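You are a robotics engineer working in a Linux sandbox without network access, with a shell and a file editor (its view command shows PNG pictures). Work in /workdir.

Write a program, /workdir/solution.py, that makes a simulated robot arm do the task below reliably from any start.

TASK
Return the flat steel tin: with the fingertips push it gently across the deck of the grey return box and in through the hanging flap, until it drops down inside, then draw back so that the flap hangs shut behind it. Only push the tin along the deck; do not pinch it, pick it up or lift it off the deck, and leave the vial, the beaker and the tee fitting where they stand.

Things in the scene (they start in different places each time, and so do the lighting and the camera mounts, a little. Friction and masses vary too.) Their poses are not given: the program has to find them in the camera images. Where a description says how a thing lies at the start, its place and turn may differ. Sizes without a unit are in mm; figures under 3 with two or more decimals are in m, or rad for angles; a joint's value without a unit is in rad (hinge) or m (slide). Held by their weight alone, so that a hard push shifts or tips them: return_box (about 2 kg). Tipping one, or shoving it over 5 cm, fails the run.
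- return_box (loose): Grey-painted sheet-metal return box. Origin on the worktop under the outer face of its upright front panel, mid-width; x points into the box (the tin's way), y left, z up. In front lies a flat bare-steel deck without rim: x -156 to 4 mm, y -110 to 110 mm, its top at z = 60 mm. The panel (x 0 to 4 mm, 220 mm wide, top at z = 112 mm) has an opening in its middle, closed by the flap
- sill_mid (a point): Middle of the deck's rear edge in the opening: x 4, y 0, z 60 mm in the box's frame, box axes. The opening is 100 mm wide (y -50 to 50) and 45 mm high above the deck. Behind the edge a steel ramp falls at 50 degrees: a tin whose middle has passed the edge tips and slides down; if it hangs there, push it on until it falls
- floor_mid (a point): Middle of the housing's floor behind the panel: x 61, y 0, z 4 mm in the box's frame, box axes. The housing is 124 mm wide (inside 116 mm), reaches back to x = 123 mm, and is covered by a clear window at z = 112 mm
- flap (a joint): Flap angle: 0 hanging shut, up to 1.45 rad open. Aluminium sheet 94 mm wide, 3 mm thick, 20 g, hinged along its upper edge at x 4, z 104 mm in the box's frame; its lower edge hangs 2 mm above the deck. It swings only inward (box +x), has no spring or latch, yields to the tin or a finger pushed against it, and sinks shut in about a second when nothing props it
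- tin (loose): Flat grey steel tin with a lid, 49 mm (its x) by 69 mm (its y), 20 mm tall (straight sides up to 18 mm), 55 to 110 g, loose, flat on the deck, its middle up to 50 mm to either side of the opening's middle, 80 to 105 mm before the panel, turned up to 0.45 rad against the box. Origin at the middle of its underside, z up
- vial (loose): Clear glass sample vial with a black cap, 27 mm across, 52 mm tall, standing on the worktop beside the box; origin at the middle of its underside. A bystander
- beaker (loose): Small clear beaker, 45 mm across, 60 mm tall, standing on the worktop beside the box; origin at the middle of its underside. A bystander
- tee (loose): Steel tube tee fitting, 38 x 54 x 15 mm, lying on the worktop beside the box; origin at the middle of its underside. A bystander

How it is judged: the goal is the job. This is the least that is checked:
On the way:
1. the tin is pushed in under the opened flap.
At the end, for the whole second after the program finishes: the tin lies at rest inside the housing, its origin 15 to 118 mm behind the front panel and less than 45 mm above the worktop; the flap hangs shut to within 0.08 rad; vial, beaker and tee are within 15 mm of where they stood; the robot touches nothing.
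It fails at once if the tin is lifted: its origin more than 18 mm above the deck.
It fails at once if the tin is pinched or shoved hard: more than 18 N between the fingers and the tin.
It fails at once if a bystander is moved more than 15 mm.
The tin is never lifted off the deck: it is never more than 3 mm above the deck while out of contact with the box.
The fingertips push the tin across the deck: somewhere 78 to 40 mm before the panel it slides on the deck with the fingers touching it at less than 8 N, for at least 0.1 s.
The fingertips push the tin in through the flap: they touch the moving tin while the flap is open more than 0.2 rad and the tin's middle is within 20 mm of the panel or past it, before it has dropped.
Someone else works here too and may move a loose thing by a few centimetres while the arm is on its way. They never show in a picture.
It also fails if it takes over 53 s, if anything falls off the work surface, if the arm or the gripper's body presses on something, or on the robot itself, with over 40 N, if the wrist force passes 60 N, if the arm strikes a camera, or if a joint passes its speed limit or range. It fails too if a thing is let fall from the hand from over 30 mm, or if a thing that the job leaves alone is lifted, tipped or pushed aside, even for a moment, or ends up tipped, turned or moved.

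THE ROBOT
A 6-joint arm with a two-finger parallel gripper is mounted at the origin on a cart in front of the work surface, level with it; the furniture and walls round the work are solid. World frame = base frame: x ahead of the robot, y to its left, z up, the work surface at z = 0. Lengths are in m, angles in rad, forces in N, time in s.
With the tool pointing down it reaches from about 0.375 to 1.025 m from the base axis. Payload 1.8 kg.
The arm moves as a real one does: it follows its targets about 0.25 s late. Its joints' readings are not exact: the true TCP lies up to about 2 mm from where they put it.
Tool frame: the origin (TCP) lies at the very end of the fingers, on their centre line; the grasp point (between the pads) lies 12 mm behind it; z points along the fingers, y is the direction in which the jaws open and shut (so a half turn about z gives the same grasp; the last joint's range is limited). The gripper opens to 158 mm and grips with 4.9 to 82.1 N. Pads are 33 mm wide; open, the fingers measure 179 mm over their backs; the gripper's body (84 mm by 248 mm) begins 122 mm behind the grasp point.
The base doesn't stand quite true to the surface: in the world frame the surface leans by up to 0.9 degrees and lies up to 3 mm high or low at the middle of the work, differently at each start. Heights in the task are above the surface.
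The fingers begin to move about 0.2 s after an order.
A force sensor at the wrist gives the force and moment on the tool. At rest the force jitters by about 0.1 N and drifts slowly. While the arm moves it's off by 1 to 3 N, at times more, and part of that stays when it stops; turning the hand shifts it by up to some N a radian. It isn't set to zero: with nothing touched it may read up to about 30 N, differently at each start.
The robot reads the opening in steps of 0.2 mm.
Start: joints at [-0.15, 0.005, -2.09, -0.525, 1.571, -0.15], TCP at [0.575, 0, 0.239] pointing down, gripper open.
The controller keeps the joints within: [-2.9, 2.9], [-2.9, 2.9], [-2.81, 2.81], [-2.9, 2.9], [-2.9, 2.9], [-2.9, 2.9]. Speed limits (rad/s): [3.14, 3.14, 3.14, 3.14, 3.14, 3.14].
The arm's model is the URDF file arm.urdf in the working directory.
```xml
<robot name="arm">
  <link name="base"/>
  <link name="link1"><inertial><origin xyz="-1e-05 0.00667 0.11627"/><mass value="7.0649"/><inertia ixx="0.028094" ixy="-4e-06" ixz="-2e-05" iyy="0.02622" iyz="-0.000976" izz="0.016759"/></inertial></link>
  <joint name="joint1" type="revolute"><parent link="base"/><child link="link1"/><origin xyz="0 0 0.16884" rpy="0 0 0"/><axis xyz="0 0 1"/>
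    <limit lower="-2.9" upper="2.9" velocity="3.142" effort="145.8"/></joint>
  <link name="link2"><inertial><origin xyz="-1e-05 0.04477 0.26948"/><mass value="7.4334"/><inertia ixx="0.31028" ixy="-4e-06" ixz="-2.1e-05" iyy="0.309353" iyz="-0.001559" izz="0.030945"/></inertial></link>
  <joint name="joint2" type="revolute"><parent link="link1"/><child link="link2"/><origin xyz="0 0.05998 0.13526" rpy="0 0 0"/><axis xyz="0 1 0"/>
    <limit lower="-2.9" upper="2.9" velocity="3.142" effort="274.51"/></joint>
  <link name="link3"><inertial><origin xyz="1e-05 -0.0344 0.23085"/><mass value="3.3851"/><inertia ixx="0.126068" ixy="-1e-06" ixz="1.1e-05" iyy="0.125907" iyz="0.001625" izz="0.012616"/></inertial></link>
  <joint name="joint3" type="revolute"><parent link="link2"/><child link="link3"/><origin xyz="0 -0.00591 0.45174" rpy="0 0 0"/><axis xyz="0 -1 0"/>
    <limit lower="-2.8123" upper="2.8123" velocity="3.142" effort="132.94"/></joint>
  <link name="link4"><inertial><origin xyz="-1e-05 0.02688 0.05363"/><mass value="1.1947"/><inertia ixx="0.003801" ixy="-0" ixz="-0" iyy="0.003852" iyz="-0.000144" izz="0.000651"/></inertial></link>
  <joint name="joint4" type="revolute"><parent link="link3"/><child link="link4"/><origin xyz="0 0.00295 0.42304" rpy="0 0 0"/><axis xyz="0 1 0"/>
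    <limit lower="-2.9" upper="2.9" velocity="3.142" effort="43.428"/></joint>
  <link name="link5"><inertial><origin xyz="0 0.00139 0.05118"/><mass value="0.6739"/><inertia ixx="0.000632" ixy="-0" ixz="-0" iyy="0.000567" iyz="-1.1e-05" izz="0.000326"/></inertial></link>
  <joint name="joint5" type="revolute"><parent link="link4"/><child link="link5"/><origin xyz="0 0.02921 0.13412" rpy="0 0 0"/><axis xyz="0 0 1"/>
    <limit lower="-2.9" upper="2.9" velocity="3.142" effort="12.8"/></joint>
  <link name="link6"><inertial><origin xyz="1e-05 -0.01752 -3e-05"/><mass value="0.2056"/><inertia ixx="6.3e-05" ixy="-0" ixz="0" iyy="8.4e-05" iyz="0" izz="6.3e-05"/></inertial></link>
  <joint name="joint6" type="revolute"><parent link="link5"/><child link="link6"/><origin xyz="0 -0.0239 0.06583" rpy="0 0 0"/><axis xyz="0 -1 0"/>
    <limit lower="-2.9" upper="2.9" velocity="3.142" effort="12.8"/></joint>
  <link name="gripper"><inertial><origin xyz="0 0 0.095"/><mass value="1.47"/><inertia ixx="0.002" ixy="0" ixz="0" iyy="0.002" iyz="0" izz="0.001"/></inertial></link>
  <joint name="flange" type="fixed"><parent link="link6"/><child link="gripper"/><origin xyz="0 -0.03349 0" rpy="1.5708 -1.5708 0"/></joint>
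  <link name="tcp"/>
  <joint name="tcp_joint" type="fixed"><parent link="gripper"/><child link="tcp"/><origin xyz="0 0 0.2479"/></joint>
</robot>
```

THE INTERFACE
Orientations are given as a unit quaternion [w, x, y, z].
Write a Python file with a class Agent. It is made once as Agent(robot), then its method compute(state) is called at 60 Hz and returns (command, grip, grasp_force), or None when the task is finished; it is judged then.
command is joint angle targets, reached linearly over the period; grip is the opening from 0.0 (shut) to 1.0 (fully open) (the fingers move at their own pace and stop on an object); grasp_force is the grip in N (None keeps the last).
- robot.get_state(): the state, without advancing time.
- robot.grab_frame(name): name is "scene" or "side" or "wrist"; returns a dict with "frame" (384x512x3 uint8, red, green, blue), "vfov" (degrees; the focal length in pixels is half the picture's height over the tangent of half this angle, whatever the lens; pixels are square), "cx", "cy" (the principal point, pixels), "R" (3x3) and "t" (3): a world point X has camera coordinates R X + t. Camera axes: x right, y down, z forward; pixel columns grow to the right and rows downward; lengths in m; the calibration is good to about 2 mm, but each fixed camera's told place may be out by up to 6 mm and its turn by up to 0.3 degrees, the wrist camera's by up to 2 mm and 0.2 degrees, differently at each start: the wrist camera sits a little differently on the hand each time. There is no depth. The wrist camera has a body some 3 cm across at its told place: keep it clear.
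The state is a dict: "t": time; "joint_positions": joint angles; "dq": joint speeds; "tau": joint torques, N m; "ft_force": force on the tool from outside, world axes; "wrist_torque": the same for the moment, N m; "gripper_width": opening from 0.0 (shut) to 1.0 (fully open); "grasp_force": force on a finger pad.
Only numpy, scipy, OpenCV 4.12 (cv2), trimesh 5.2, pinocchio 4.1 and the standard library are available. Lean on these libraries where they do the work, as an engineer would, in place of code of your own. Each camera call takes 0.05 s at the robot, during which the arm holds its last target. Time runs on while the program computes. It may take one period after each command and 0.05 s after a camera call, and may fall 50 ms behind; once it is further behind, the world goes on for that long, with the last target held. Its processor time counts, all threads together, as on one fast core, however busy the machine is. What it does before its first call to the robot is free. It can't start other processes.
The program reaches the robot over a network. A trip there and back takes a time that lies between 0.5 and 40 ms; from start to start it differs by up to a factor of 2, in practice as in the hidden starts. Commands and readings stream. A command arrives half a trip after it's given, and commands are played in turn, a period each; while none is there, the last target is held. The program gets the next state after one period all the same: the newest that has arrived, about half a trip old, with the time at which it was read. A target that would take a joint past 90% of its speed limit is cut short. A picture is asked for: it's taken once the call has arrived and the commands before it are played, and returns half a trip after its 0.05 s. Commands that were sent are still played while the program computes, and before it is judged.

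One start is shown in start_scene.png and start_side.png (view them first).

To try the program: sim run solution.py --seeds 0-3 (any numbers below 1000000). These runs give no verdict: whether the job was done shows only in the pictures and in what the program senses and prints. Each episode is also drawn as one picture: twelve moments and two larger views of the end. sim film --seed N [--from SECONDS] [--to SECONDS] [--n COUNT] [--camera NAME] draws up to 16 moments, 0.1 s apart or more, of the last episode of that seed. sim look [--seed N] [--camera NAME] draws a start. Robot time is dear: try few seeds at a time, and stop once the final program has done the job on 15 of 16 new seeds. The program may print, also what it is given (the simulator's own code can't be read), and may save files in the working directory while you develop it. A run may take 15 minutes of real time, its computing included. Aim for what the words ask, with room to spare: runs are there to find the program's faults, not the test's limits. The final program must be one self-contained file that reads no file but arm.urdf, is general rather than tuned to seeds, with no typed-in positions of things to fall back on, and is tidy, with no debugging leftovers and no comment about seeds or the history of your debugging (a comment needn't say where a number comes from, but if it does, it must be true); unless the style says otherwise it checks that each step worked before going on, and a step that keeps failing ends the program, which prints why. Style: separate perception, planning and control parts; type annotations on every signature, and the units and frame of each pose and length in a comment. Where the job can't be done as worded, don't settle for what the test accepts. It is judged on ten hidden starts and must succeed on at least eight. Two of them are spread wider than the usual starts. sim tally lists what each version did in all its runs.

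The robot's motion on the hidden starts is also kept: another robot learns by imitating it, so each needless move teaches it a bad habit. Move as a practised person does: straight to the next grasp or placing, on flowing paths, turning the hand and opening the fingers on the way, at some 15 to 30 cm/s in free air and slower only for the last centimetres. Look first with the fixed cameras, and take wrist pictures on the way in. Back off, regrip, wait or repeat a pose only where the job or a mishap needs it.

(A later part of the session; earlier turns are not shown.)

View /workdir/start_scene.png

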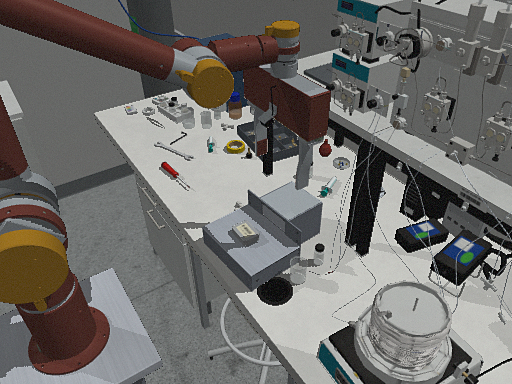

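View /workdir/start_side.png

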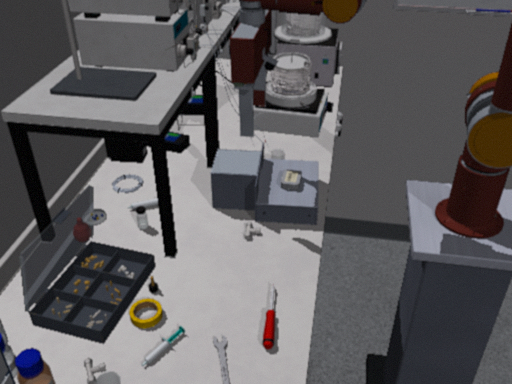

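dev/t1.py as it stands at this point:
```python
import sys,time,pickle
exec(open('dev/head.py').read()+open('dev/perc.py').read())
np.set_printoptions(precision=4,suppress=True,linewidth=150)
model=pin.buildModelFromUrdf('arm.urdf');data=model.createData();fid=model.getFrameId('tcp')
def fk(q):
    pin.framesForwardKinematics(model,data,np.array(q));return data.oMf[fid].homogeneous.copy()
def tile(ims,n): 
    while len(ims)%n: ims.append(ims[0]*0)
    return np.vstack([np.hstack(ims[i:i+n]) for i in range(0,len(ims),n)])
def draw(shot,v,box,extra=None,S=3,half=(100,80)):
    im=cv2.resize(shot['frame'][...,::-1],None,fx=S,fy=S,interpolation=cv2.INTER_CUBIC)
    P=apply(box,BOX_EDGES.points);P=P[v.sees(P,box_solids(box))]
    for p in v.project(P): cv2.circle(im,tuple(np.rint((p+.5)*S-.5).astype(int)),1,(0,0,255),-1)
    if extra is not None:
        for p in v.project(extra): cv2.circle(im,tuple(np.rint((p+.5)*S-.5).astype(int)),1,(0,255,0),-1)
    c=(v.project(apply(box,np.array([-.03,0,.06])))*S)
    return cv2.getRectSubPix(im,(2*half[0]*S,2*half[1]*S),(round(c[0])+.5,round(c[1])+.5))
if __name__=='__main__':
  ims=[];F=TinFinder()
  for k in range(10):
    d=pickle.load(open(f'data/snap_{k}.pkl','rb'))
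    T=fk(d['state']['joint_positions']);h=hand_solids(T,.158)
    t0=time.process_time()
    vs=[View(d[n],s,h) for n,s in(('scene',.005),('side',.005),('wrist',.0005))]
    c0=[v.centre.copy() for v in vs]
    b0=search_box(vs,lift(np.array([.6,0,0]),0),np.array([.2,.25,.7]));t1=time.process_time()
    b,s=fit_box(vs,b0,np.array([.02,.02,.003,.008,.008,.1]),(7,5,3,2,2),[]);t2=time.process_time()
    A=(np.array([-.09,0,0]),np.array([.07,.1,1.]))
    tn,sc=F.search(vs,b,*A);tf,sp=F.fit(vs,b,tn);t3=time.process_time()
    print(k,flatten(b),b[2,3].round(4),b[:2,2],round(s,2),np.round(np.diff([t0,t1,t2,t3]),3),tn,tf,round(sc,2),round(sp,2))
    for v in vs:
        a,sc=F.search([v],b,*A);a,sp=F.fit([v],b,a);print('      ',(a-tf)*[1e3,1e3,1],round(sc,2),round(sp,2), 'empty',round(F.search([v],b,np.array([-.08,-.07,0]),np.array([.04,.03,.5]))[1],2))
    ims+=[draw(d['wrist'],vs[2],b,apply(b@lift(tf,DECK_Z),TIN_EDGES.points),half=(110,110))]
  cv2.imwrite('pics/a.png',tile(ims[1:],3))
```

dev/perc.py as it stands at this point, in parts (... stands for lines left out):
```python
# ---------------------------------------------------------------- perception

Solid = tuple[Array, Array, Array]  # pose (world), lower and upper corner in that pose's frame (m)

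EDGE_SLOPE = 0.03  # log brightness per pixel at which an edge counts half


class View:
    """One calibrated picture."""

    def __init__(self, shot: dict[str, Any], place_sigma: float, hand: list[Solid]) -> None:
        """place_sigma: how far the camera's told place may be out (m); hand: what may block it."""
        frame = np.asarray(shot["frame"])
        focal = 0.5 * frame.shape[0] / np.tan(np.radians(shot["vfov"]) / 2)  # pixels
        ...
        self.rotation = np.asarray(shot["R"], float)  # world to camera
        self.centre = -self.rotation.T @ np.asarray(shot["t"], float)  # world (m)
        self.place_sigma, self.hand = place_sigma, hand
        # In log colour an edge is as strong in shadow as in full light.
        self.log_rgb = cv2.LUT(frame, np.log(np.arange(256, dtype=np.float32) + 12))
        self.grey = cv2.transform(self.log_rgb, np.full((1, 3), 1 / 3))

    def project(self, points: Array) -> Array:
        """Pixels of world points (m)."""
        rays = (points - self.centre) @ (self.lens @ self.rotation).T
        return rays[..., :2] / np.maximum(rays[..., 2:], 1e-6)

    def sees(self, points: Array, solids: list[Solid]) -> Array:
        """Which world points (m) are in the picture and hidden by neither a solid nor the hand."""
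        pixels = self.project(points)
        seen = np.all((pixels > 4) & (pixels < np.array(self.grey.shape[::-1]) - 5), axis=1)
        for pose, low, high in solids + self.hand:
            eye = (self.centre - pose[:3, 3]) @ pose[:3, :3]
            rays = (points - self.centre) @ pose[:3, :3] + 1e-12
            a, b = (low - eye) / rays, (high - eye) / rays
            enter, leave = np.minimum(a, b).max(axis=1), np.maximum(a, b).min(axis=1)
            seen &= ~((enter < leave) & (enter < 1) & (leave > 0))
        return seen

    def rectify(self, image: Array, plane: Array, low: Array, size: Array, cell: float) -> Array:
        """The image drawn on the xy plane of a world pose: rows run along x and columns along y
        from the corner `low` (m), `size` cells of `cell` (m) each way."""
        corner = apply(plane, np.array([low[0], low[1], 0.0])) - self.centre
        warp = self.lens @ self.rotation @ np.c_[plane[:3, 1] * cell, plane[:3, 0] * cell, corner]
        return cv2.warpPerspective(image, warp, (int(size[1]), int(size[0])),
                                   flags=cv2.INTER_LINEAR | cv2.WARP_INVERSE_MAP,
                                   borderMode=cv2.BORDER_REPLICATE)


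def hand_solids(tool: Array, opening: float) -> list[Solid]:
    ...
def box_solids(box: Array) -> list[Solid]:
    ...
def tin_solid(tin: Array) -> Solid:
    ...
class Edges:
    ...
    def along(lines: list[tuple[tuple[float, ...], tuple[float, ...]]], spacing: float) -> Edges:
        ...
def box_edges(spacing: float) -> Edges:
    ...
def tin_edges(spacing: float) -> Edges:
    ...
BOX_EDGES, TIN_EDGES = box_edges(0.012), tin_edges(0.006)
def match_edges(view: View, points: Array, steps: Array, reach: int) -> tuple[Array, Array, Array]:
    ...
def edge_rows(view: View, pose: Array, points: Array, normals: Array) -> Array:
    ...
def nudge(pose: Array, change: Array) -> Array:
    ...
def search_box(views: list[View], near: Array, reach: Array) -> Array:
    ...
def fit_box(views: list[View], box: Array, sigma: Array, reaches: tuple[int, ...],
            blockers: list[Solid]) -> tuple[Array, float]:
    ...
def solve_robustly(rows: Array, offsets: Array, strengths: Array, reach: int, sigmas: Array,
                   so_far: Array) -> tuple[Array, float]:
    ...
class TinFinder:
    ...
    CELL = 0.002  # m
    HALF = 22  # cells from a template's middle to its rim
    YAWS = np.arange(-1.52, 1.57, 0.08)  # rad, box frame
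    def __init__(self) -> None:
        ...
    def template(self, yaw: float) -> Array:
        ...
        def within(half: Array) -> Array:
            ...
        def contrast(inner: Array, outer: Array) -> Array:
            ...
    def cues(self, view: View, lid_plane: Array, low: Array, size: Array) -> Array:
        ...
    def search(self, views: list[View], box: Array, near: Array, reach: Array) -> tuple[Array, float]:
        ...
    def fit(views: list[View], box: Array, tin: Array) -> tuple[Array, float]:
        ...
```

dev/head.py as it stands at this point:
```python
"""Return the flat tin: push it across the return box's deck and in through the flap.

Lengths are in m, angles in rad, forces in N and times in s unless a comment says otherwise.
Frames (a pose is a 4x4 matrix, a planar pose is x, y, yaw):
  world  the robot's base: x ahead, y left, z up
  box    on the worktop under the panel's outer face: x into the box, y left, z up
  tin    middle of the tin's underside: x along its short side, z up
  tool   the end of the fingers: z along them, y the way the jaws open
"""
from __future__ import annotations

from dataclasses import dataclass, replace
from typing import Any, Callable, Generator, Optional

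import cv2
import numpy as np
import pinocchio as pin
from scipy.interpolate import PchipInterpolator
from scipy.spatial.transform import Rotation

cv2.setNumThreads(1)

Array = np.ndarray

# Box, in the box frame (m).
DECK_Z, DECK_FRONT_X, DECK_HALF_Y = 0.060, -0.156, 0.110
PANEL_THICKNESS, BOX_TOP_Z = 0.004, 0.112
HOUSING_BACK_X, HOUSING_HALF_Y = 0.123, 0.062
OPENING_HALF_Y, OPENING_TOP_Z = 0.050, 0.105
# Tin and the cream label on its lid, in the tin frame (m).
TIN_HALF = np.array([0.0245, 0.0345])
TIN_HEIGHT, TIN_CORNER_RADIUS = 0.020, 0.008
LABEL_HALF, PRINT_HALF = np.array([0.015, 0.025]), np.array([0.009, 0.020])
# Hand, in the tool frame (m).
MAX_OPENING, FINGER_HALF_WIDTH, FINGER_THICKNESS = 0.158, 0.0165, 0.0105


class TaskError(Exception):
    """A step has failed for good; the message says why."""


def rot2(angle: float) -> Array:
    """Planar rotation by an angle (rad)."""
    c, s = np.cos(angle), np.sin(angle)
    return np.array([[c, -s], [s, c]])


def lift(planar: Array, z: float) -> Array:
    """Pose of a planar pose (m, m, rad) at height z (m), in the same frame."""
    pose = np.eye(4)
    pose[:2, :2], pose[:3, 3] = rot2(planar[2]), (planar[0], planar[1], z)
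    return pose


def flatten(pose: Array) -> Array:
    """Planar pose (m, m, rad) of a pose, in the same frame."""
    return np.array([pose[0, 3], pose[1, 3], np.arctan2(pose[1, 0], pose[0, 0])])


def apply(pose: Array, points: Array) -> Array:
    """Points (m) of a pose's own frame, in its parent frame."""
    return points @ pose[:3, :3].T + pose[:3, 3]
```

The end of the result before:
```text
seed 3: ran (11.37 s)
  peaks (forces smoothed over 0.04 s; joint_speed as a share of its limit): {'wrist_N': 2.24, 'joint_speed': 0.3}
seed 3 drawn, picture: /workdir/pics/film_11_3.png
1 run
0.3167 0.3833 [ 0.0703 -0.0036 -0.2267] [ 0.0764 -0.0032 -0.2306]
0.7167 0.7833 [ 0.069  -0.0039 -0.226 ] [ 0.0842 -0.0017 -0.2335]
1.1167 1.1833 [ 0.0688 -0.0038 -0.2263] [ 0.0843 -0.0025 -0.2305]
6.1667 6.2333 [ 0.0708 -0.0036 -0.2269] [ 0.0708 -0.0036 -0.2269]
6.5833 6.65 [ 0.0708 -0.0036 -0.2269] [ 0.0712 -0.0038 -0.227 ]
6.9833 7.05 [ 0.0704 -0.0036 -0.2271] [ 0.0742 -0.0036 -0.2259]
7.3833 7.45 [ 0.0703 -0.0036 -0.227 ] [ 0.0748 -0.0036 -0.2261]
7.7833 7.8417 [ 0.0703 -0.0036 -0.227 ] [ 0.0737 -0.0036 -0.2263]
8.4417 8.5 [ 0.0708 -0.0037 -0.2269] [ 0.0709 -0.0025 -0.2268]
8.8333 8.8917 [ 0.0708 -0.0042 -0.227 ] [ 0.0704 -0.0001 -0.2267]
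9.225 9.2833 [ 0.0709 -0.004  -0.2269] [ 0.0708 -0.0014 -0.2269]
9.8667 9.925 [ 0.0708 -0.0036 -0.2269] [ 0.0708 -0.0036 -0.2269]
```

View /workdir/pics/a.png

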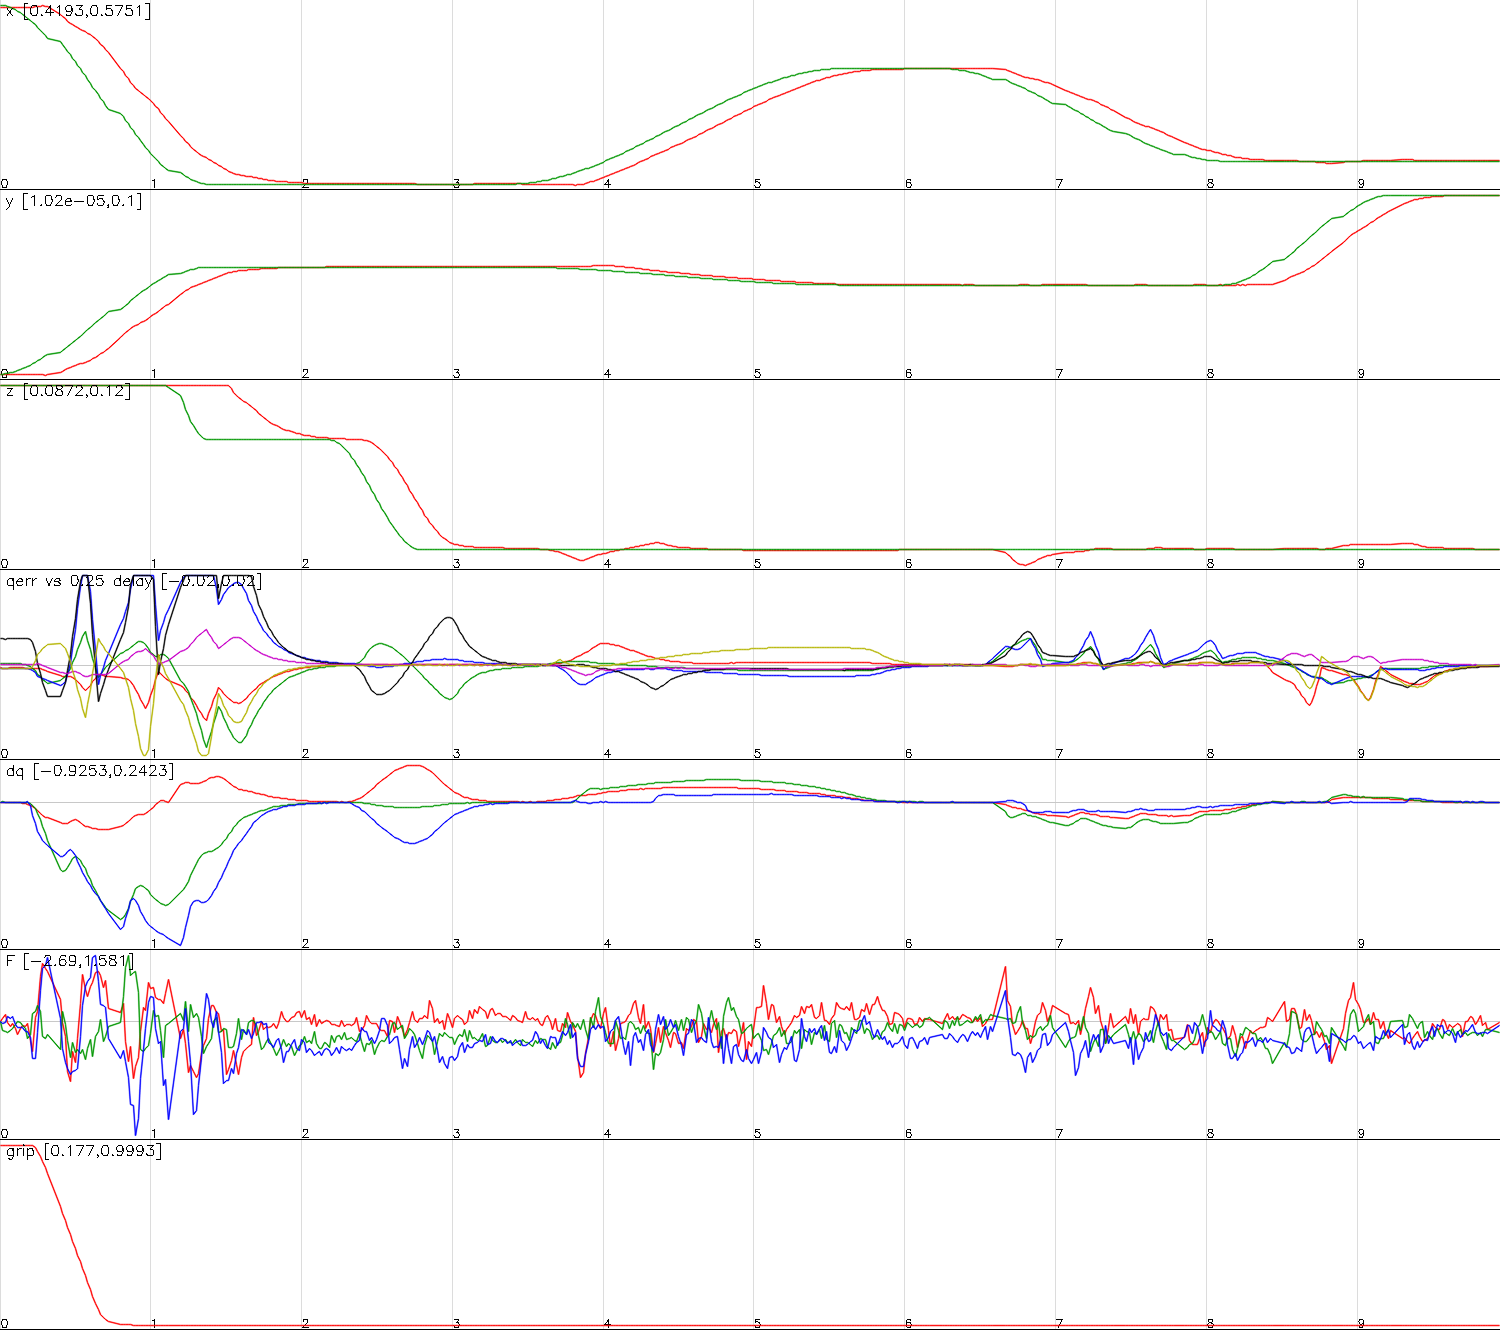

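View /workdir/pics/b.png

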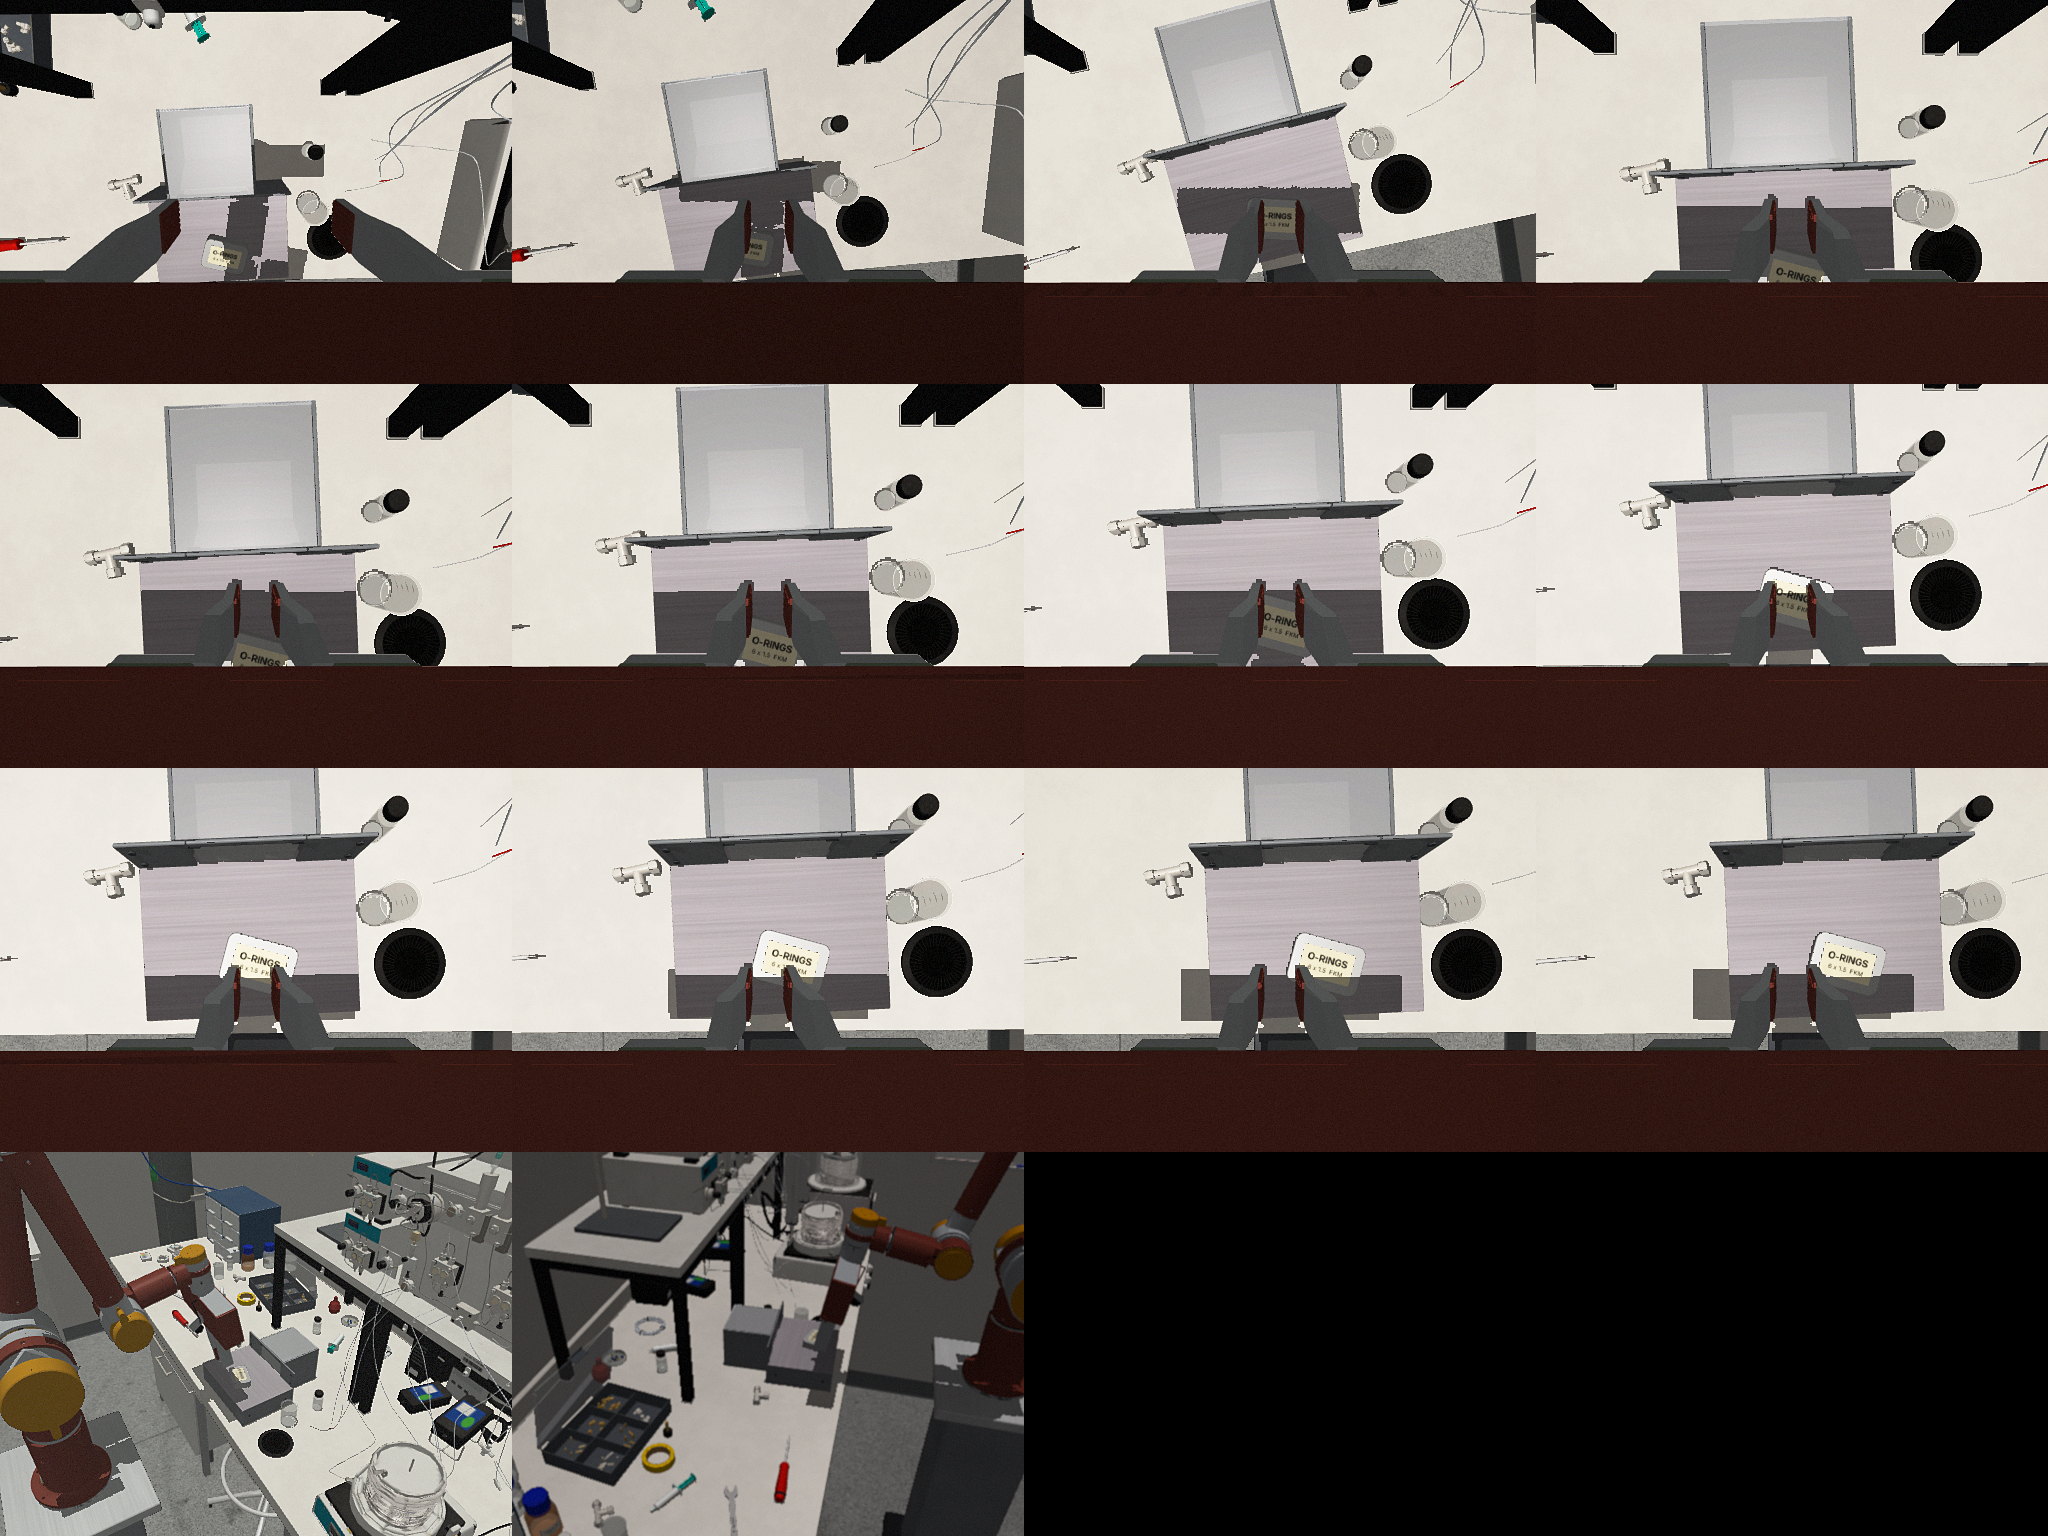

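```bash
cd /workdir; cat > dev/track.py <<'E'
class Scene:
    """Keeps track of the box and the tin."""

    PLACE_SIGMA = {"scene": 0.005, "side": 0.005, "wrist": 0.0002}  # m, relative to the hand's frame
    WHOLE_DECK = np.array([-0.09, 0.0, 0.0]), np.array([0.07, 0.10, 1.3])  # middle, reach; box frame
    MIN_BOX_SUPPORT, MIN_TIN_SCORE = 0.72, 1.05

    def __init__(self, grab: Callable[[str], dict[str, Any]]) -> None:
        self.grab, self.finder = grab, TinFinder()
        self.box = np.eye(4)  # world
        self.tin_pose = np.eye(4)  # world
        self.tool = np.eye(4)  # world, at the latest picture
        self.mount = np.eye(4)  # the tool in the wrist camera's frame
        self.opening = MAX_OPENING  # m, at the latest picture
        self.views: dict[str, View] = {}  # the latest of each camera
        self.corrections: dict[str, Array] = {}  # to the fixed cameras' told places (world, m)

    @property
    def tin(self) -> Array:
        """Planar pose of the tin (box frame)."""
        return flatten(np.linalg.solve(self.box, self.tin_pose))

    def take(self, name: str) -> View:
        """Take a picture; a wrist picture also tells where the tool was at that moment."""
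        view = View(self.grab(name), self.PLACE_SIGMA[name], [])
        view.centre = view.centre + self.corrections.get(name, 0.0)
        if name == "wrist":
            if name not in self.views:
                self.mount = np.linalg.solve(view.pose, self.tool)
            self.tool = view.pose @ self.mount
        view.hand = hand_solids(self.tool, self.opening)
        self.views[name] = view
        return view

    def survey(self, tool: Array, opening: float) -> bool:
        """Find box and tin anywhere in front of the robot with all cameras, the hand standing at
        the world pose `tool` with an opening (m). Tells whether both were found."""
        self.tool, self.opening, self.corrections = tool, opening, {}
        views = [self.take(name) for name in self.PLACE_SIGMA]
        told = [view.centre for view in views]
        ahead = lift(np.array([0.65, 0.0, 0.0]), 0.0)  # middle of the arm's working range
        box = search_box(views, ahead, np.array([0.22, 0.30, 0.8]))
        self.box, support = fit_box(views, box, np.array([0.02, 0.02, 0.003, 0.008, 0.008, 0.1]),
                                    (7, 5, 3, 2, 2), [])
        self.corrections = {name: view.centre - centre for name, view, centre
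                            in zip(self.PLACE_SIGMA, views, told) if name != "wrist"}
        return support > self.MIN_BOX_SUPPORT and self.find_tin(views, *self.WHOLE_DECK)

    def find_tin(self, views: list[View], near: Array, reach: Array) -> bool:
        """Update the tin if it shows within `reach` (m, m, rad) of a planar pose (box frame)."""
        tin, score = self.finder.search(views, self.box, near, reach)
        if score < self.MIN_TIN_SCORE:
            return False
        self.tin_pose = self.box @ lift(self.finder.fit(views, self.box, tin)[0], DECK_Z)
        return True

    def follow_box(self, view: View) -> bool:
        """Update the box from a wrist picture, searching for it if it has been moved."""
        sigma = np.array([0.005, 0.005, 0.001, 0.001, 0.001, 0.05])
        blockers = [tin_solid(self.tin_pose)]
        box, support = fit_box([view], self.box, sigma, (3, 2), blockers)
        if support < self.MIN_BOX_SUPPORT:
            box = search_box([view], self.box, np.array([0.06, 0.06, 0.3]))
            box, support = fit_box([view], box, sigma, (7, 4, 2), blockers)
        if support >= self.MIN_BOX_SUPPORT:
            self.box = box
        return support >= self.MIN_BOX_SUPPORT

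    def clearest_camera(self) -> str:
        """The wrist camera if the hand leaves it most of the tin, else the better fixed one."""
        points = apply(self.tin_pose, TIN_EDGES.points)
        eyes = {name: view.centre for name, view in self.views.items()}
        eyes["wrist"] = (self.tool @ np.linalg.inv(self.mount))[:3, 3]
        hand = hand_solids(self.tool, self.opening)
        share = {name: in_sight(eye, points, hand).mean() for name, eye in eyes.items()}
        return "wrist" if share["wrist"] > 0.8 else "scene" if share["scene"] > 0.8 else "side"

    def update(self, tool: Array, opening: float) -> bool:
        """Look again, the hand being at the world pose `tool` with an opening (m).
        Tells whether the tin was seen on the deck."""
        self.tool, self.opening = tool, opening
        name = self.clearest_camera()
        view = self.take(name)
        if name == "wrist" and not self.follow_box(view):
            return False
        return (self.find_tin([view], self.tin, np.array([0.026, 0.026, 0.3]))
                or self.find_tin([view], *self.WHOLE_DECK))


E
cat > dev/plan.py <<'E'
# ------------------------------------------------------------------ planning
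# A hand pose is the tool's x, y, z (m), yaw and tilt (rad); tilt swings the fingertips forward.
# In this part all poses are in the box frame.

TILT = 0.175  # rad; keeps the fingers' shafts off the panel and the camera off the shelf behind
TIP_CLEARANCE = 0.006  # m from the deck to the fingers' lowest corner
PUSH_Z = DECK_Z + TIP_CLEARANCE + FINGER_HALF_WIDTH * np.sin(TILT)  # m
OVER_TIN_Z = PUSH_Z + TIN_HEIGHT + 0.004  # m; from here up the fingers pass over the tin
STANDOFF = 0.014  # m between fingers and tin as they come down
GATE_X = -0.032  # m; the tin is to be lined up when its middle gets here
DROP_X = 0.017  # m; the tin's middle at the end of the push, well past the sill
FRICTION_RADIUS = 0.036  # m; the torque that turns the tin over the force that slides it
MAX_CRAB = 0.4  # sideways per forward travel which the fingers' friction can give the tin


@dataclass(frozen=True)
class Face:
    """A way to push the tin with a flat contact."""
    heading: float  # direction of the push (rad, tin frame)
    depth: float  # from the pushed side to the tin's middle (m)
    finger: float  # from the tool's origin to the pushed side (m)
    span: float  # usable half length of the contact (m)
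    opening: float  # of the gripper (m)

    def hand_offset(self, gap: float = 0.0, slip: float = 0.0) -> Array:
        """Planar hand pose (tin frame) a gap (m) short of the side, `slip` (m) left of its middle."""
        return np.r_[rot2(self.heading) @ (-self.depth - self.finger - gap, slip), 0.0]

    def gap_slip_turn(self, tin: Array, hand: Array) -> Array:
        """Gap (m), slip (m) and turn (rad) of a planar hand pose against a planar tin pose."""
        offset = flatten(np.linalg.solve(lift(tin, 0), lift(hand, 0)))
        along, slip = offset[:2] @ rot2(self.heading)
        return np.array([-along - self.depth - self.finger, slip, offset[2]])


# From behind with both fingertips, too close together to take the tin between them;
# from the side with the back of the shut fingers.
REAR = Face(0.0, TIN_HALF[0], FINGER_HALF_WIDTH * np.cos(TILT), 0.020, 0.032)
LEFT = Face(-np.pi / 2, TIN_HALF[1], FINGER_THICKNESS + 0.001, 0.011, 0.002)
RIGHT = replace(LEFT, heading=np.pi / 2)


def hand_at(tin: Array, offset: Array, z: float = PUSH_Z) -> Array:
    """Hand pose at height z (m) for a planar tin pose and a planar offset in the tin frame."""
    x, y, yaw = flatten(lift(tin, 0) @ lift(offset, 0))
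    return np.array([x, y, z, yaw, TILT])


def plan_slide(tin: Array, face: Face) -> Array:
    """Planar tin poses along a push on a face that keeps the tin flush with the fingers.

    A rear push ends past the sill, a side push on the opening's middle line. The tin is steered
    by crabbing and by where along the contact the force acts; both are bounded."""
    start, lateral = tin[:2] @ rot2(face.heading)
    end = max(DROP_X if face is REAR else 0.0, start + 0.001)
    count = 14
    step = (end - start) / count
    along = start + step * np.arange(1, count + 1)
    summed = np.tril(np.ones((count, count))) * step
    turn = np.c_[-face.depth * MAX_CRAB * summed, face.span * summed] / FRICTION_RADIUS**2
    drift = (summed - step / 2 * np.eye(count)) @ turn + np.c_[MAX_CRAB * summed, 0 * summed]
    free_lateral = lateral + np.tan(tin[2]) * (along - start)
    if face is REAR:
        lined_up = np.clip((along - GATE_X) / step + 1, 0, 1)
        goal, lateral_weight, turn_weight = 0.0, lined_up / 0.002, lined_up / 0.06
    else:
        last = np.eye(count)[-1]
        goal, lateral_weight, turn_weight = lateral, last / 0.003, last / 0.06
    rows = np.vstack([drift * lateral_weight[:, None], turn * turn_weight[:, None],
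                      0.6 * np.eye(2 * count)])
    wanted = np.r_[(goal - free_lateral) * lateral_weight, -tin[2] * turn_weight, np.zeros(2 * count)]
    steering = lsq_linear(rows, wanted, bounds=(-1, 1), method="bvls").x
    places = np.c_[along, free_lateral + drift @ steering] @ rot2(face.heading).T
    return np.vstack([tin, np.c_[places, tin[2] + turn @ steering]])


def jamb_clearance(slide: Array) -> float:
    """Least room (m) between the opening's sides and the tin over planar tin poses."""
    corners = (TIN_HALF - TIN_CORNER_RADIUS) * np.array([[1, 1], [1, -1], [-1, 1], [-1, -1]])
    centres = np.vstack([corners @ rot2(pose[2]).T + pose[:2] for pose in slide])
    at_panel = centres[centres[:, 0] > -TIN_CORNER_RADIUS - 0.003]
    return OPENING_HALF_Y - TIN_CORNER_RADIUS - np.abs(at_panel[:, 1]).max(initial=0.0)


def choose_face(tin: Array, room: float) -> Face:
    """Push from behind if that passes the opening with `room` (m) to spare, else centre the tin."""
    if abs(tin[1]) < 0.008 or jamb_clearance(plan_slide(tin, REAR)) >= room:
        return REAR
    return LEFT if tin[1] > 0 else RIGHT


def rounded(corners: Array) -> Array:
    """A flowing path of hand poses from the first to the last corner, cutting those between."""
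    for _ in range(3):
        cuts = np.stack([0.75 * corners[:-1] + 0.25 * corners[1:],
                         0.25 * corners[:-1] + 0.75 * corners[1:]], axis=1)
        corners = np.vstack([corners[0], cuts.reshape(-1, corners.shape[1]), corners[-1]])
    return corners


def plan_descent(hand: Array, tin: Array, face: Face) -> Array:
    """Hand poses that come down beside a face of the tin, rising over the tin first if need be."""
    over = hand_at(tin, face.hand_offset(STANDOFF), OVER_TIN_Z)
    corners = [hand]
    hop_z = OVER_TIN_Z + 0.015
    if hand[2] < hop_z:
        away = hand[:2] - tin[:2]
        clear = hand + np.r_[0.008 * away / np.linalg.norm(away), 0.002, 0, 0]
        corners += [clear, np.r_[clear[:2], hop_z, clear[3:]]]
    top = corners[-1]
    corners += [over + (top - over) * np.array([u**2, u**2, u, u**2, u**2]) for u in (0.75, 0.5, 0.25)]
    return rounded(np.array(corners + [over] + landing(tin, face)))


def landing(tin: Array, face: Face) -> list[Array]:
    """The last corners of a descent: down to pushing height, then towards the face."""
    return [hand_at(tin, face.hand_offset(STANDOFF)), hand_at(tin, face.hand_offset(0.6 * STANDOFF))]


def plan_round_corner(hand: Array, tin: Array) -> Array:
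    """Hand poses from a side of the tin round its corner to its rear, just above the deck."""
    beside = flatten(np.linalg.solve(lift(tin, 0), lift(hand[[0, 1, 3]], 0)))[1]
    wide, behind = beside + np.sign(beside) * 0.014, REAR.hand_offset(STANDOFF + 0.006)[0]
    spots = ((-0.006, wide), (-0.040, wide), (behind, 0.8 * wide), (behind, 0.15 * wide))
    corners = [hand_at(tin, np.array([x, y, 0.0]), PUSH_Z + 0.004) for x, y in spots]
    return rounded(np.array([hand] + corners + landing(tin, REAR)))


def plan_withdrawal(hand: Array) -> Array:
    """Hand poses back from the opening and up, to where the wrist camera sees into the housing."""
    return rounded(hand + np.array([[0, 0, 0, 0, 0], [-0.025, 0, 0.004, 0, 0], [-0.045, 0, 0.045, 0, 0]]))


E
cat > dev/ctrl.py <<'E'
# ------------------------------------------------------------------- control

Command = tuple[Array, float, float]  # joint targets (rad), opening (0 to 1), grip (N)
Steps = Generator[Command, None, Any]

PERIOD = 1 / 60  # s
FREE_SPEED, NEAR_SPEED, PUSH_SPEED = 0.26, 0.10, 0.055  # m/s
ACCELERATION = 0.7  # m/s^2
LOOK_INTERVAL, LOOK_PAUSE = 0.28, 0.07  # s between pictures; s for which one holds the arm
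GRIP_FORCE, BUMP_FORCE = 5.0, 7.0  # N


class Arm:
    """Kinematics, and a target that glides along a path of hand poses (world)."""

    def __init__(self) -> None:
        self.model = pin.buildModelFromUrdf("arm.urdf")
        self.data, self.frame = self.model.createData(), self.model.getFrameId("tcp")
        self.joints = np.zeros(6)  # targets (rad)
        self.target = np.zeros(5)  # hand pose (world)
        self.speed = 0.0  # m/s
        self.follow(self.target[None], 0.0, 0.0)

    def tool(self, joints: Array) -> Array:
        """Tool pose (world) at joint angles (rad)."""
        pin.framesForwardKinematics(self.model, self.data, np.asarray(joints, float))
        return self.data.oMf[self.frame].homogeneous.copy()

    def stop_at(self, joints: Array) -> None:
        """Drop the path and put the target at joint angles (rad)."""
        tool = self.tool(joints)
        yaw, pitch, _ = Rotation.from_matrix(tool[:3, :3]).as_euler("ZYX")
        self.joints, self.target = np.array(joints, float), np.r_[tool[:3, 3], yaw, -pitch]
        self.speed = 0.0
        self.follow(self.target[None], 0.0, 0.0)

    def follow(self, path: Array, limits: Array | float, end_speed: float) -> None:
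        """Go from the target along hand poses (world), within speed limits (m/s) for each."""
        self.path = np.vstack([self.target, path])
        self.limits = np.broadcast_to(limits, len(path))[np.r_[0, :len(path)]].astype(float)
        self.limits[-1] = end_speed
        lengths = np.linalg.norm(np.diff(self.path, axis=0) * (1, 1, 1, 0.08, 0.15), axis=1)
        self.marks, self.progress = np.r_[0, np.cumsum(lengths + 1e-9)], 0.0  # m along the path

    def bend(self, change: Array) -> None:
        """Bend the rest of the path so that its end moves by a change of hand pose (world)."""
        ahead = self.marks > self.progress
        if ahead.any():
            share = np.minimum(1.5 * (self.marks[ahead] - self.progress) / self.remaining, 1)
            self.follow(self.path[ahead] + share[:, None] * change, self.limits[ahead], self.limits[-1])

    @property
    def remaining(self) -> float:
        """Path left for the target (m)."""
        return self.marks[-1] - self.progress

    def advance(self, duration: float) -> Array:
        """Move the target on for a time (s); returns the joint targets (rad)."""
        ahead = self.marks >= self.progress
        allowed = np.sqrt(self.limits[ahead] ** 2 + ACCELERATION * (self.marks[ahead] - self.progress))
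        here = self.limits[max(np.argmax(ahead) - 1, 0)]
        self.speed = min(self.speed + ACCELERATION * duration, allowed.min(), here)
        self.progress = min(self.progress + self.speed * duration, self.marks[-1])
        self.target = np.array([np.interp(self.progress, self.marks, column) for column in self.path.T])
        wanted = Rotation.from_euler("ZYX", [self.target[3], -self.target[4], np.pi]).as_matrix()
        for _ in range(3):
            tool = self.tool(self.joints)
            error = np.r_[self.target[:3] - tool[:3, 3], pin.log3(wanted @ tool[:3, :3].T)]
            jacobian = pin.computeFrameJacobian(self.model, self.data, self.joints, self.frame,
                                                pin.LOCAL_WORLD_ALIGNED)
            self.joints = self.joints + np.linalg.solve(jacobian, error)
        if np.any(np.abs(self.joints) > self.model.upperPositionLimit - 0.03):
            raise TaskError("the tin is out of the arm's reach")
        return self.joints


def reframe(pose: Array, hands: Array) -> Array:
    """Hand poses of a nearly level pose's own frame, in its parent frame."""
    return np.concatenate([apply(pose, hands[..., :3]), hands[..., 3:] + (flatten(pose)[2], 0)], axis=-1)


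class Agent:
    """Looks, centres the tin if it must, pushes it in, draws back and checks the result."""

    MAX_STROKES = 6

    def __init__(self, robot: Any) -> None:
        self.arm, self.scene = Arm(), Scene(lambda name: robot.grab_frame(name))
        self.state: dict[str, Any] = {}
        self.opening = MAX_OPENING  # ordered (m)
        self.clock, self.last_look = 0.0, 0.0  # s
        self.force, self.force_zero = np.zeros(3), np.zeros(3)  # world (N)
        self.steps = self.run()

    def compute(self, state: dict[str, Any]) -> Optional[Command]:
        """The next command, or None when the work has ended."""
        self.state = state
        try:
            return next(self.steps, None)
        except TaskError as error:
            print(f"Stopped: {error}.")
            return None

    @property
    def hand(self) -> Array:
        """The arm's target as a hand pose (box frame)."""
        return reframe(np.linalg.inv(self.scene.box), self.arm.target)

    def sensed_hand(self) -> tuple[Array, float]:
        """Measured tool pose (world) and opening (m)."""
        return self.arm.tool(self.state["joint_positions"]), self.state["gripper_width"] * MAX_OPENING

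    def follow(self, path: Array, limits: Array | float, end_speed: float) -> None:
        """Send the arm along hand poses (box frame) within speed limits (m/s)."""
        self.arm.follow(reframe(self.scene.box, path), limits, end_speed)

    def tick(self, lead: float = 0.0) -> Steps:
        """Give one command, `lead` (s) ahead of time; returns whether the hand feels a bump."""
        now = self.state["t"] + lead
        joints = self.arm.advance(float(np.clip(now - self.clock, 0.5 * PERIOD, LOOK_PAUSE)))
        self.clock = now
        yield joints, self.opening / MAX_OPENING, GRIP_FORCE
        self.force += 0.5 * (self.state["ft_force"] - self.force)
        self.force_zero += 0.01 * (self.force - self.force_zero)
        return np.linalg.norm(self.force - self.force_zero) > BUMP_FORCE

    def glide(self, looking: bool = True) -> Steps:
        """Move on until it is time to look, the path ends or the hand bumps into something.
        Returns "look", "end" or "bump"."""
        while self.arm.remaining > 1e-4:
            due = looking and self.state["t"] - self.last_look >= LOOK_INTERVAL
            # Leading by half the picture's pause keeps the arm's mean speed through it.
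            if (yield from self.tick(LOOK_PAUSE / 2 if due else 0.0)):
                self.arm.stop_at(self.state["joint_positions"])
                return "bump"
            if due:
                self.last_look = self.state["t"]
                return "look"
        return "end"

    def settle(self, duration: float) -> Steps:
        """Finish the path whatever the hand feels, then hold still for a time (s)."""
        while self.arm.remaining > 1e-4:
            yield from self.tick()
        until = self.state["t"] + duration
        while self.state["t"] < until:
            yield from self.tick()

    def survey(self) -> Steps:
        """Find the box and the tin with all cameras."""
        for _ in range(3):
            if self.scene.survey(*self.sensed_hand()):
                return
            yield from self.settle(0.2)
        raise TaskError("the box with the tin on its deck is not to be seen")

    def descend(self, face: Face) -> None:
        """Send the fingers down beside a face of the tin."""
        path = plan_descent(self.hand, self.scene.tin, face)
        speeds = np.interp(path[:, 2], (PUSH_Z, OVER_TIN_Z, OVER_TIN_Z + 0.05),
                           (PUSH_SPEED, NEAR_SPEED, FREE_SPEED))
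        self.opening = face.opening
        self.follow(path, speeds, PUSH_SPEED)

    def approach(self, face: Face, from_side: bool) -> Steps:
        """Bring the fingers to a face of the tin, keeping an eye on it.
        Returns the face reached, or None after a mishap."""
        if from_side:
            path = plan_round_corner(self.hand, self.scene.tin)
            self.follow(path, 0.13, PUSH_SPEED)
        else:
            self.descend(face)
        misses = 0
        while (event := (yield from self.glide())) == "look":
            if not self.scene.update(*self.sensed_hand()):
                misses += 1
                if misses > 1:
                    return None
                continue
            misses, tin = 0, self.scene.tin
            if face.gap_slip_turn(tin, self.hand[[0, 1, 3]])[0] > 0:
                self.opening = face.opening
            change = reframe(self.scene.box, landing(tin, face)[-1]) - self.arm.path[-1]
            better = choose_face(tin, 0.007) if face is REAR else face
            if better is face and np.linalg.norm(change[:2]) < 0.012:
                self.arm.bend(change)
            else:
                face = choose_face(tin, 0.010)
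                self.descend(face)
        return face if event == "end" else None

    def push(self, face: Face) -> Steps:
        """Push the tin on a face, steering by the pictures. Tells whether the stroke was completed."""
        slip, misses = 0.0, 0
        while True:
            tin, hand = self.scene.tin, self.hand[[0, 1, 3]]
            if face.gap_slip_turn(tin, hand)[0] < 0:
                # The target runs ahead of the arm: plan from where it will have put the tin.
                tin = flatten(lift(hand, 0) @ np.linalg.inv(lift(face.hand_offset(0, slip), 0)))
            slide = plan_slide(tin, face)
            if face is REAR and tin[0] < GATE_X and jamb_clearance(slide) < 0.003:
                return False
            self.follow(np.array([hand_at(pose, face.hand_offset(0, slip)) for pose in slide[1:]]),
                        PUSH_SPEED, 0.0)
            event = yield from self.glide(looking=face is not REAR or tin[0] < -0.02)
            if event != "look":
                return event == "end"
            misses = 0 if self.scene.update(*self.sensed_hand()) else misses + 1
            if not misses:
                seen_hand = flatten(np.linalg.solve(self.scene.box, self.scene.tool))
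                gap, slip, turn = face.gap_slip_turn(self.scene.tin, seen_hand)
                self.note(face, gap, slip, turn, slide)
                if gap > 2 * STANDOFF or abs(slip) > 0.014 or abs(turn) > 0.4:
                    return False
            elif misses > 1:
                return False

    def note(self, *a): pass

    def run(self) -> Steps:
        """The whole job."""
        self.arm.stop_at(self.state["joint_positions"])
        self.force, self.force_zero = np.array(self.state["ft_force"]), np.array(self.state["ft_force"])
        yield from self.survey()
        self.last_look = self.state["t"] + 0.4
        face, from_side = choose_face(self.scene.tin, 0.010), False
        for _ in range(self.MAX_STROKES):
            face = yield from self.approach(face, from_side)
            if face is None or not (yield from self.push(face)):
                raise TaskError("mishap")
            if face is REAR:
                break
            self.scene.tin_pose = self.scene.box @ lift(self.hand[[0, 1, 3]], DECK_Z) @ np.linalg.inv(lift(face.hand_offset(), 0))
            self.last_look = self.state["t"] + 0.1
            face, from_side = REAR, True
        for _ in range(3):
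            self.scene.take("wrist"); yield from self.settle(0.1)
        self.follow(plan_withdrawal(self.hand), 0.15, 0.0)
        yield from self.settle(0.3)
        for n in ("wrist","scene","side"): self.scene.take(n)
E
python - <<'E'
s=open('dev/perc.py').read()
a=s.index("        seen = np.all((pixels > 4)");b=s.index("    def rectify")
s=s[:a]+'''        framed = np.all((pixels > 4) & (pixels < np.array(self.grey.shape[::-1]) - 5), axis=1)
        return framed & in_sight(self.centre, points, solids + self.hand)

'''+s[b:]
s=s.replace('''class View:''','''def in_sight(eye: Array, points: Array, solids: list[Solid]) -> Array:
    """Which points no solid hides from an eye (all world, m)."""
    seen = np.ones(len(points), bool)
    for pose, low, high in solids:
        origin = (eye - pose[:3, 3]) @ pose[:3, :3]
        rays = (points - eye) @ pose[:3, :3] + 1e-12
        a, b = (low - origin) / rays, (high - origin) / rays
        enter, leave = np.minimum(a, b).max(axis=1), np.maximum(a, b).min(axis=1)
        seen &= ~((enter < leave) & (enter < 1) & (leave > 0))
    return seen


class View:''')
s=s.replace('''    def project(''','''    @property
    def pose(self) -> Array:
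        """The camera's pose (world)."""
        return np.block([[self.rotation.T, self.centre[:, None]], [np.zeros(3), 1.0]])

    def project(''')
open('dev/perc.py','w').write(s)
h=open('dev/head.py').read().replace("from scipy.interpolate import PchipInterpolator","from scipy.optimize import lsq_linear")
open('dev/head.py','w').write(h)
E
cat > dev/tail.py <<'E'


import pickle, time
_Base = Agent
class Agent(_Base):
    def __init__(s, robot):
        super().__init__(robot); s.log=[]; s.pics=[]
        np.set_printoptions(precision=3,suppress=True,linewidth=200)
        def grab(n):
            f=robot.grab_frame(n); s.pics.append(dict(name=n,shot=f,state=s.state,box=s.scene.box.copy(),tin=s.scene.tin_pose.copy())); return f
        s.scene.grab=grab
        for nm in ('update','survey'):
            def wrap(fn,nm):
                def w(*a,**k):
                    t0=time.process_time(); r=fn(*a,**k); s.pics[-1].update(box=s.scene.box.copy(),tin=s.scene.tin_pose.copy())
                    hb=np.linalg.solve(s.scene.box,s.scene.tool)
                    print(f"{s.state['t']:.2f} {nm} {s.pics[-1]['name']} {r} {1e3*(time.process_time()-t0):.0f}ms box",np.r_[s.scene.box[:3,3]*1e3,flatten(s.scene.box)[2]].round(2),'tin',(s.scene.tin*[1e3,1e3,1]).round(2),'hand',np.r_[hb[:3,3]*1e3].round(1),round(flatten(hb)[2],2))
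                    return r
                return w
            setattr(s.scene,nm,wrap(getattr(s.scene,nm),nm))
    def note(s,face,gap,slip,turn,slide): print(f'       face {face.heading:.1f} gap {gap*1e3:.1f} slip {slip*1e3:.1f} turn {turn:.3f} room {jamb_clearance(slide)*1e3:.1f}')
    def compute(s,st):
        r=super().compute(st)
        s.log.append((st,s.arm.target.copy(),s.scene.box.copy()))
        if r is None:
            k=0
            while True:
                try: f=open(f'data/run_{k}.pkl','xb'); break
                except FileExistsError: k+=1
            pickle.dump((s.log,s.pics),f); f.close(); print('saved',k)
        return r
E
cat > dev/build.sh <<'E'
cd /workdir; cat dev/head.py dev/perc.py dev/track.py dev/plan.py dev/ctrl.py > solution.py; cat solution.py dev/tail.py > dev/logged.py
E
sh dev/build.sh
cat > dev/t5.py <<'E'
import sys,time;sys.path.insert(0,'.')
from solution import *
np.set_printoptions(precision=3,suppress=True,linewidth=150)
for x in(-.08,-.105):
  for th in(-.45,-.2,0,.2,.45):
    print(x,th,[round(jamb_clearance(plan_slide(np.array([x,y,th]),REAR))*1e3) for y in np.arange(0,.061,.01)])
t=time.time();print(plan_slide(np.array([-.09,.02,.2]),REAR),time.time()-t)
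for a in ([-.08,.05,.45],[-.08,.05,-.45],[-.08,.015,.45]):
  e=plan_slide(np.array(a),LEFT)[-1];print(e,jamb_clearance(plan_slide(e,REAR)))
E
python dev/t5.py
```

```text
-0.08 -0.45 [15, 15, 15, 15, 15, 14, 10]
-0.08 -0.2 [15, 15, 15, 15, 14, 8, -1]
-0.08 0 [16, 15, 15, 15, 7, 1, -8]
-0.08 0.2 [15, 15, 15, 9, -2, -12, -22]
-0.08 0.45 [15, 13, 3, -6, -16, -26, -35]
-0.105 -0.45 [15, 15, 15, 15, 15, 15, 15]
-0.105 -0.2 [15, 15, 15, 15, 15, 15, 15]
-0.105 0 [16, 15, 15, 15, 15, 14, 9]
-0.105 0.2 [15, 15, 15, 15, 13, 7, 3]
-0.105 0.45 [15, 15, 14, 8, -1, -11, -20]
[[-0.09   0.02   0.2  ]
 [-0.082  0.02   0.098]
 [-0.075  0.019  0.006]
 [-0.067  0.017 -0.075]
 [-0.059  0.014 -0.139]
 [-0.052  0.01  -0.148]
 [-0.044  0.006 -0.113]
 [-0.036  0.002 -0.032]
 [-0.029  0.    -0.001]
 [-0.021  0.     0.   ]
 [-0.014  0.    -0.   ]
 [-0.006  0.    -0.   ]
 [ 0.002  0.    -0.   ]
 [ 0.009  0.    -0.   ]
 [ 0.017  0.     0.   ]] 0.00040650367736816406
[-0.073 -0.     0.035] 0.015497726324519366
[-0.087 -0.    -0.035] 0.015498903508707272
[-0.07  -0.     0.203] 0.01545128962543716
```

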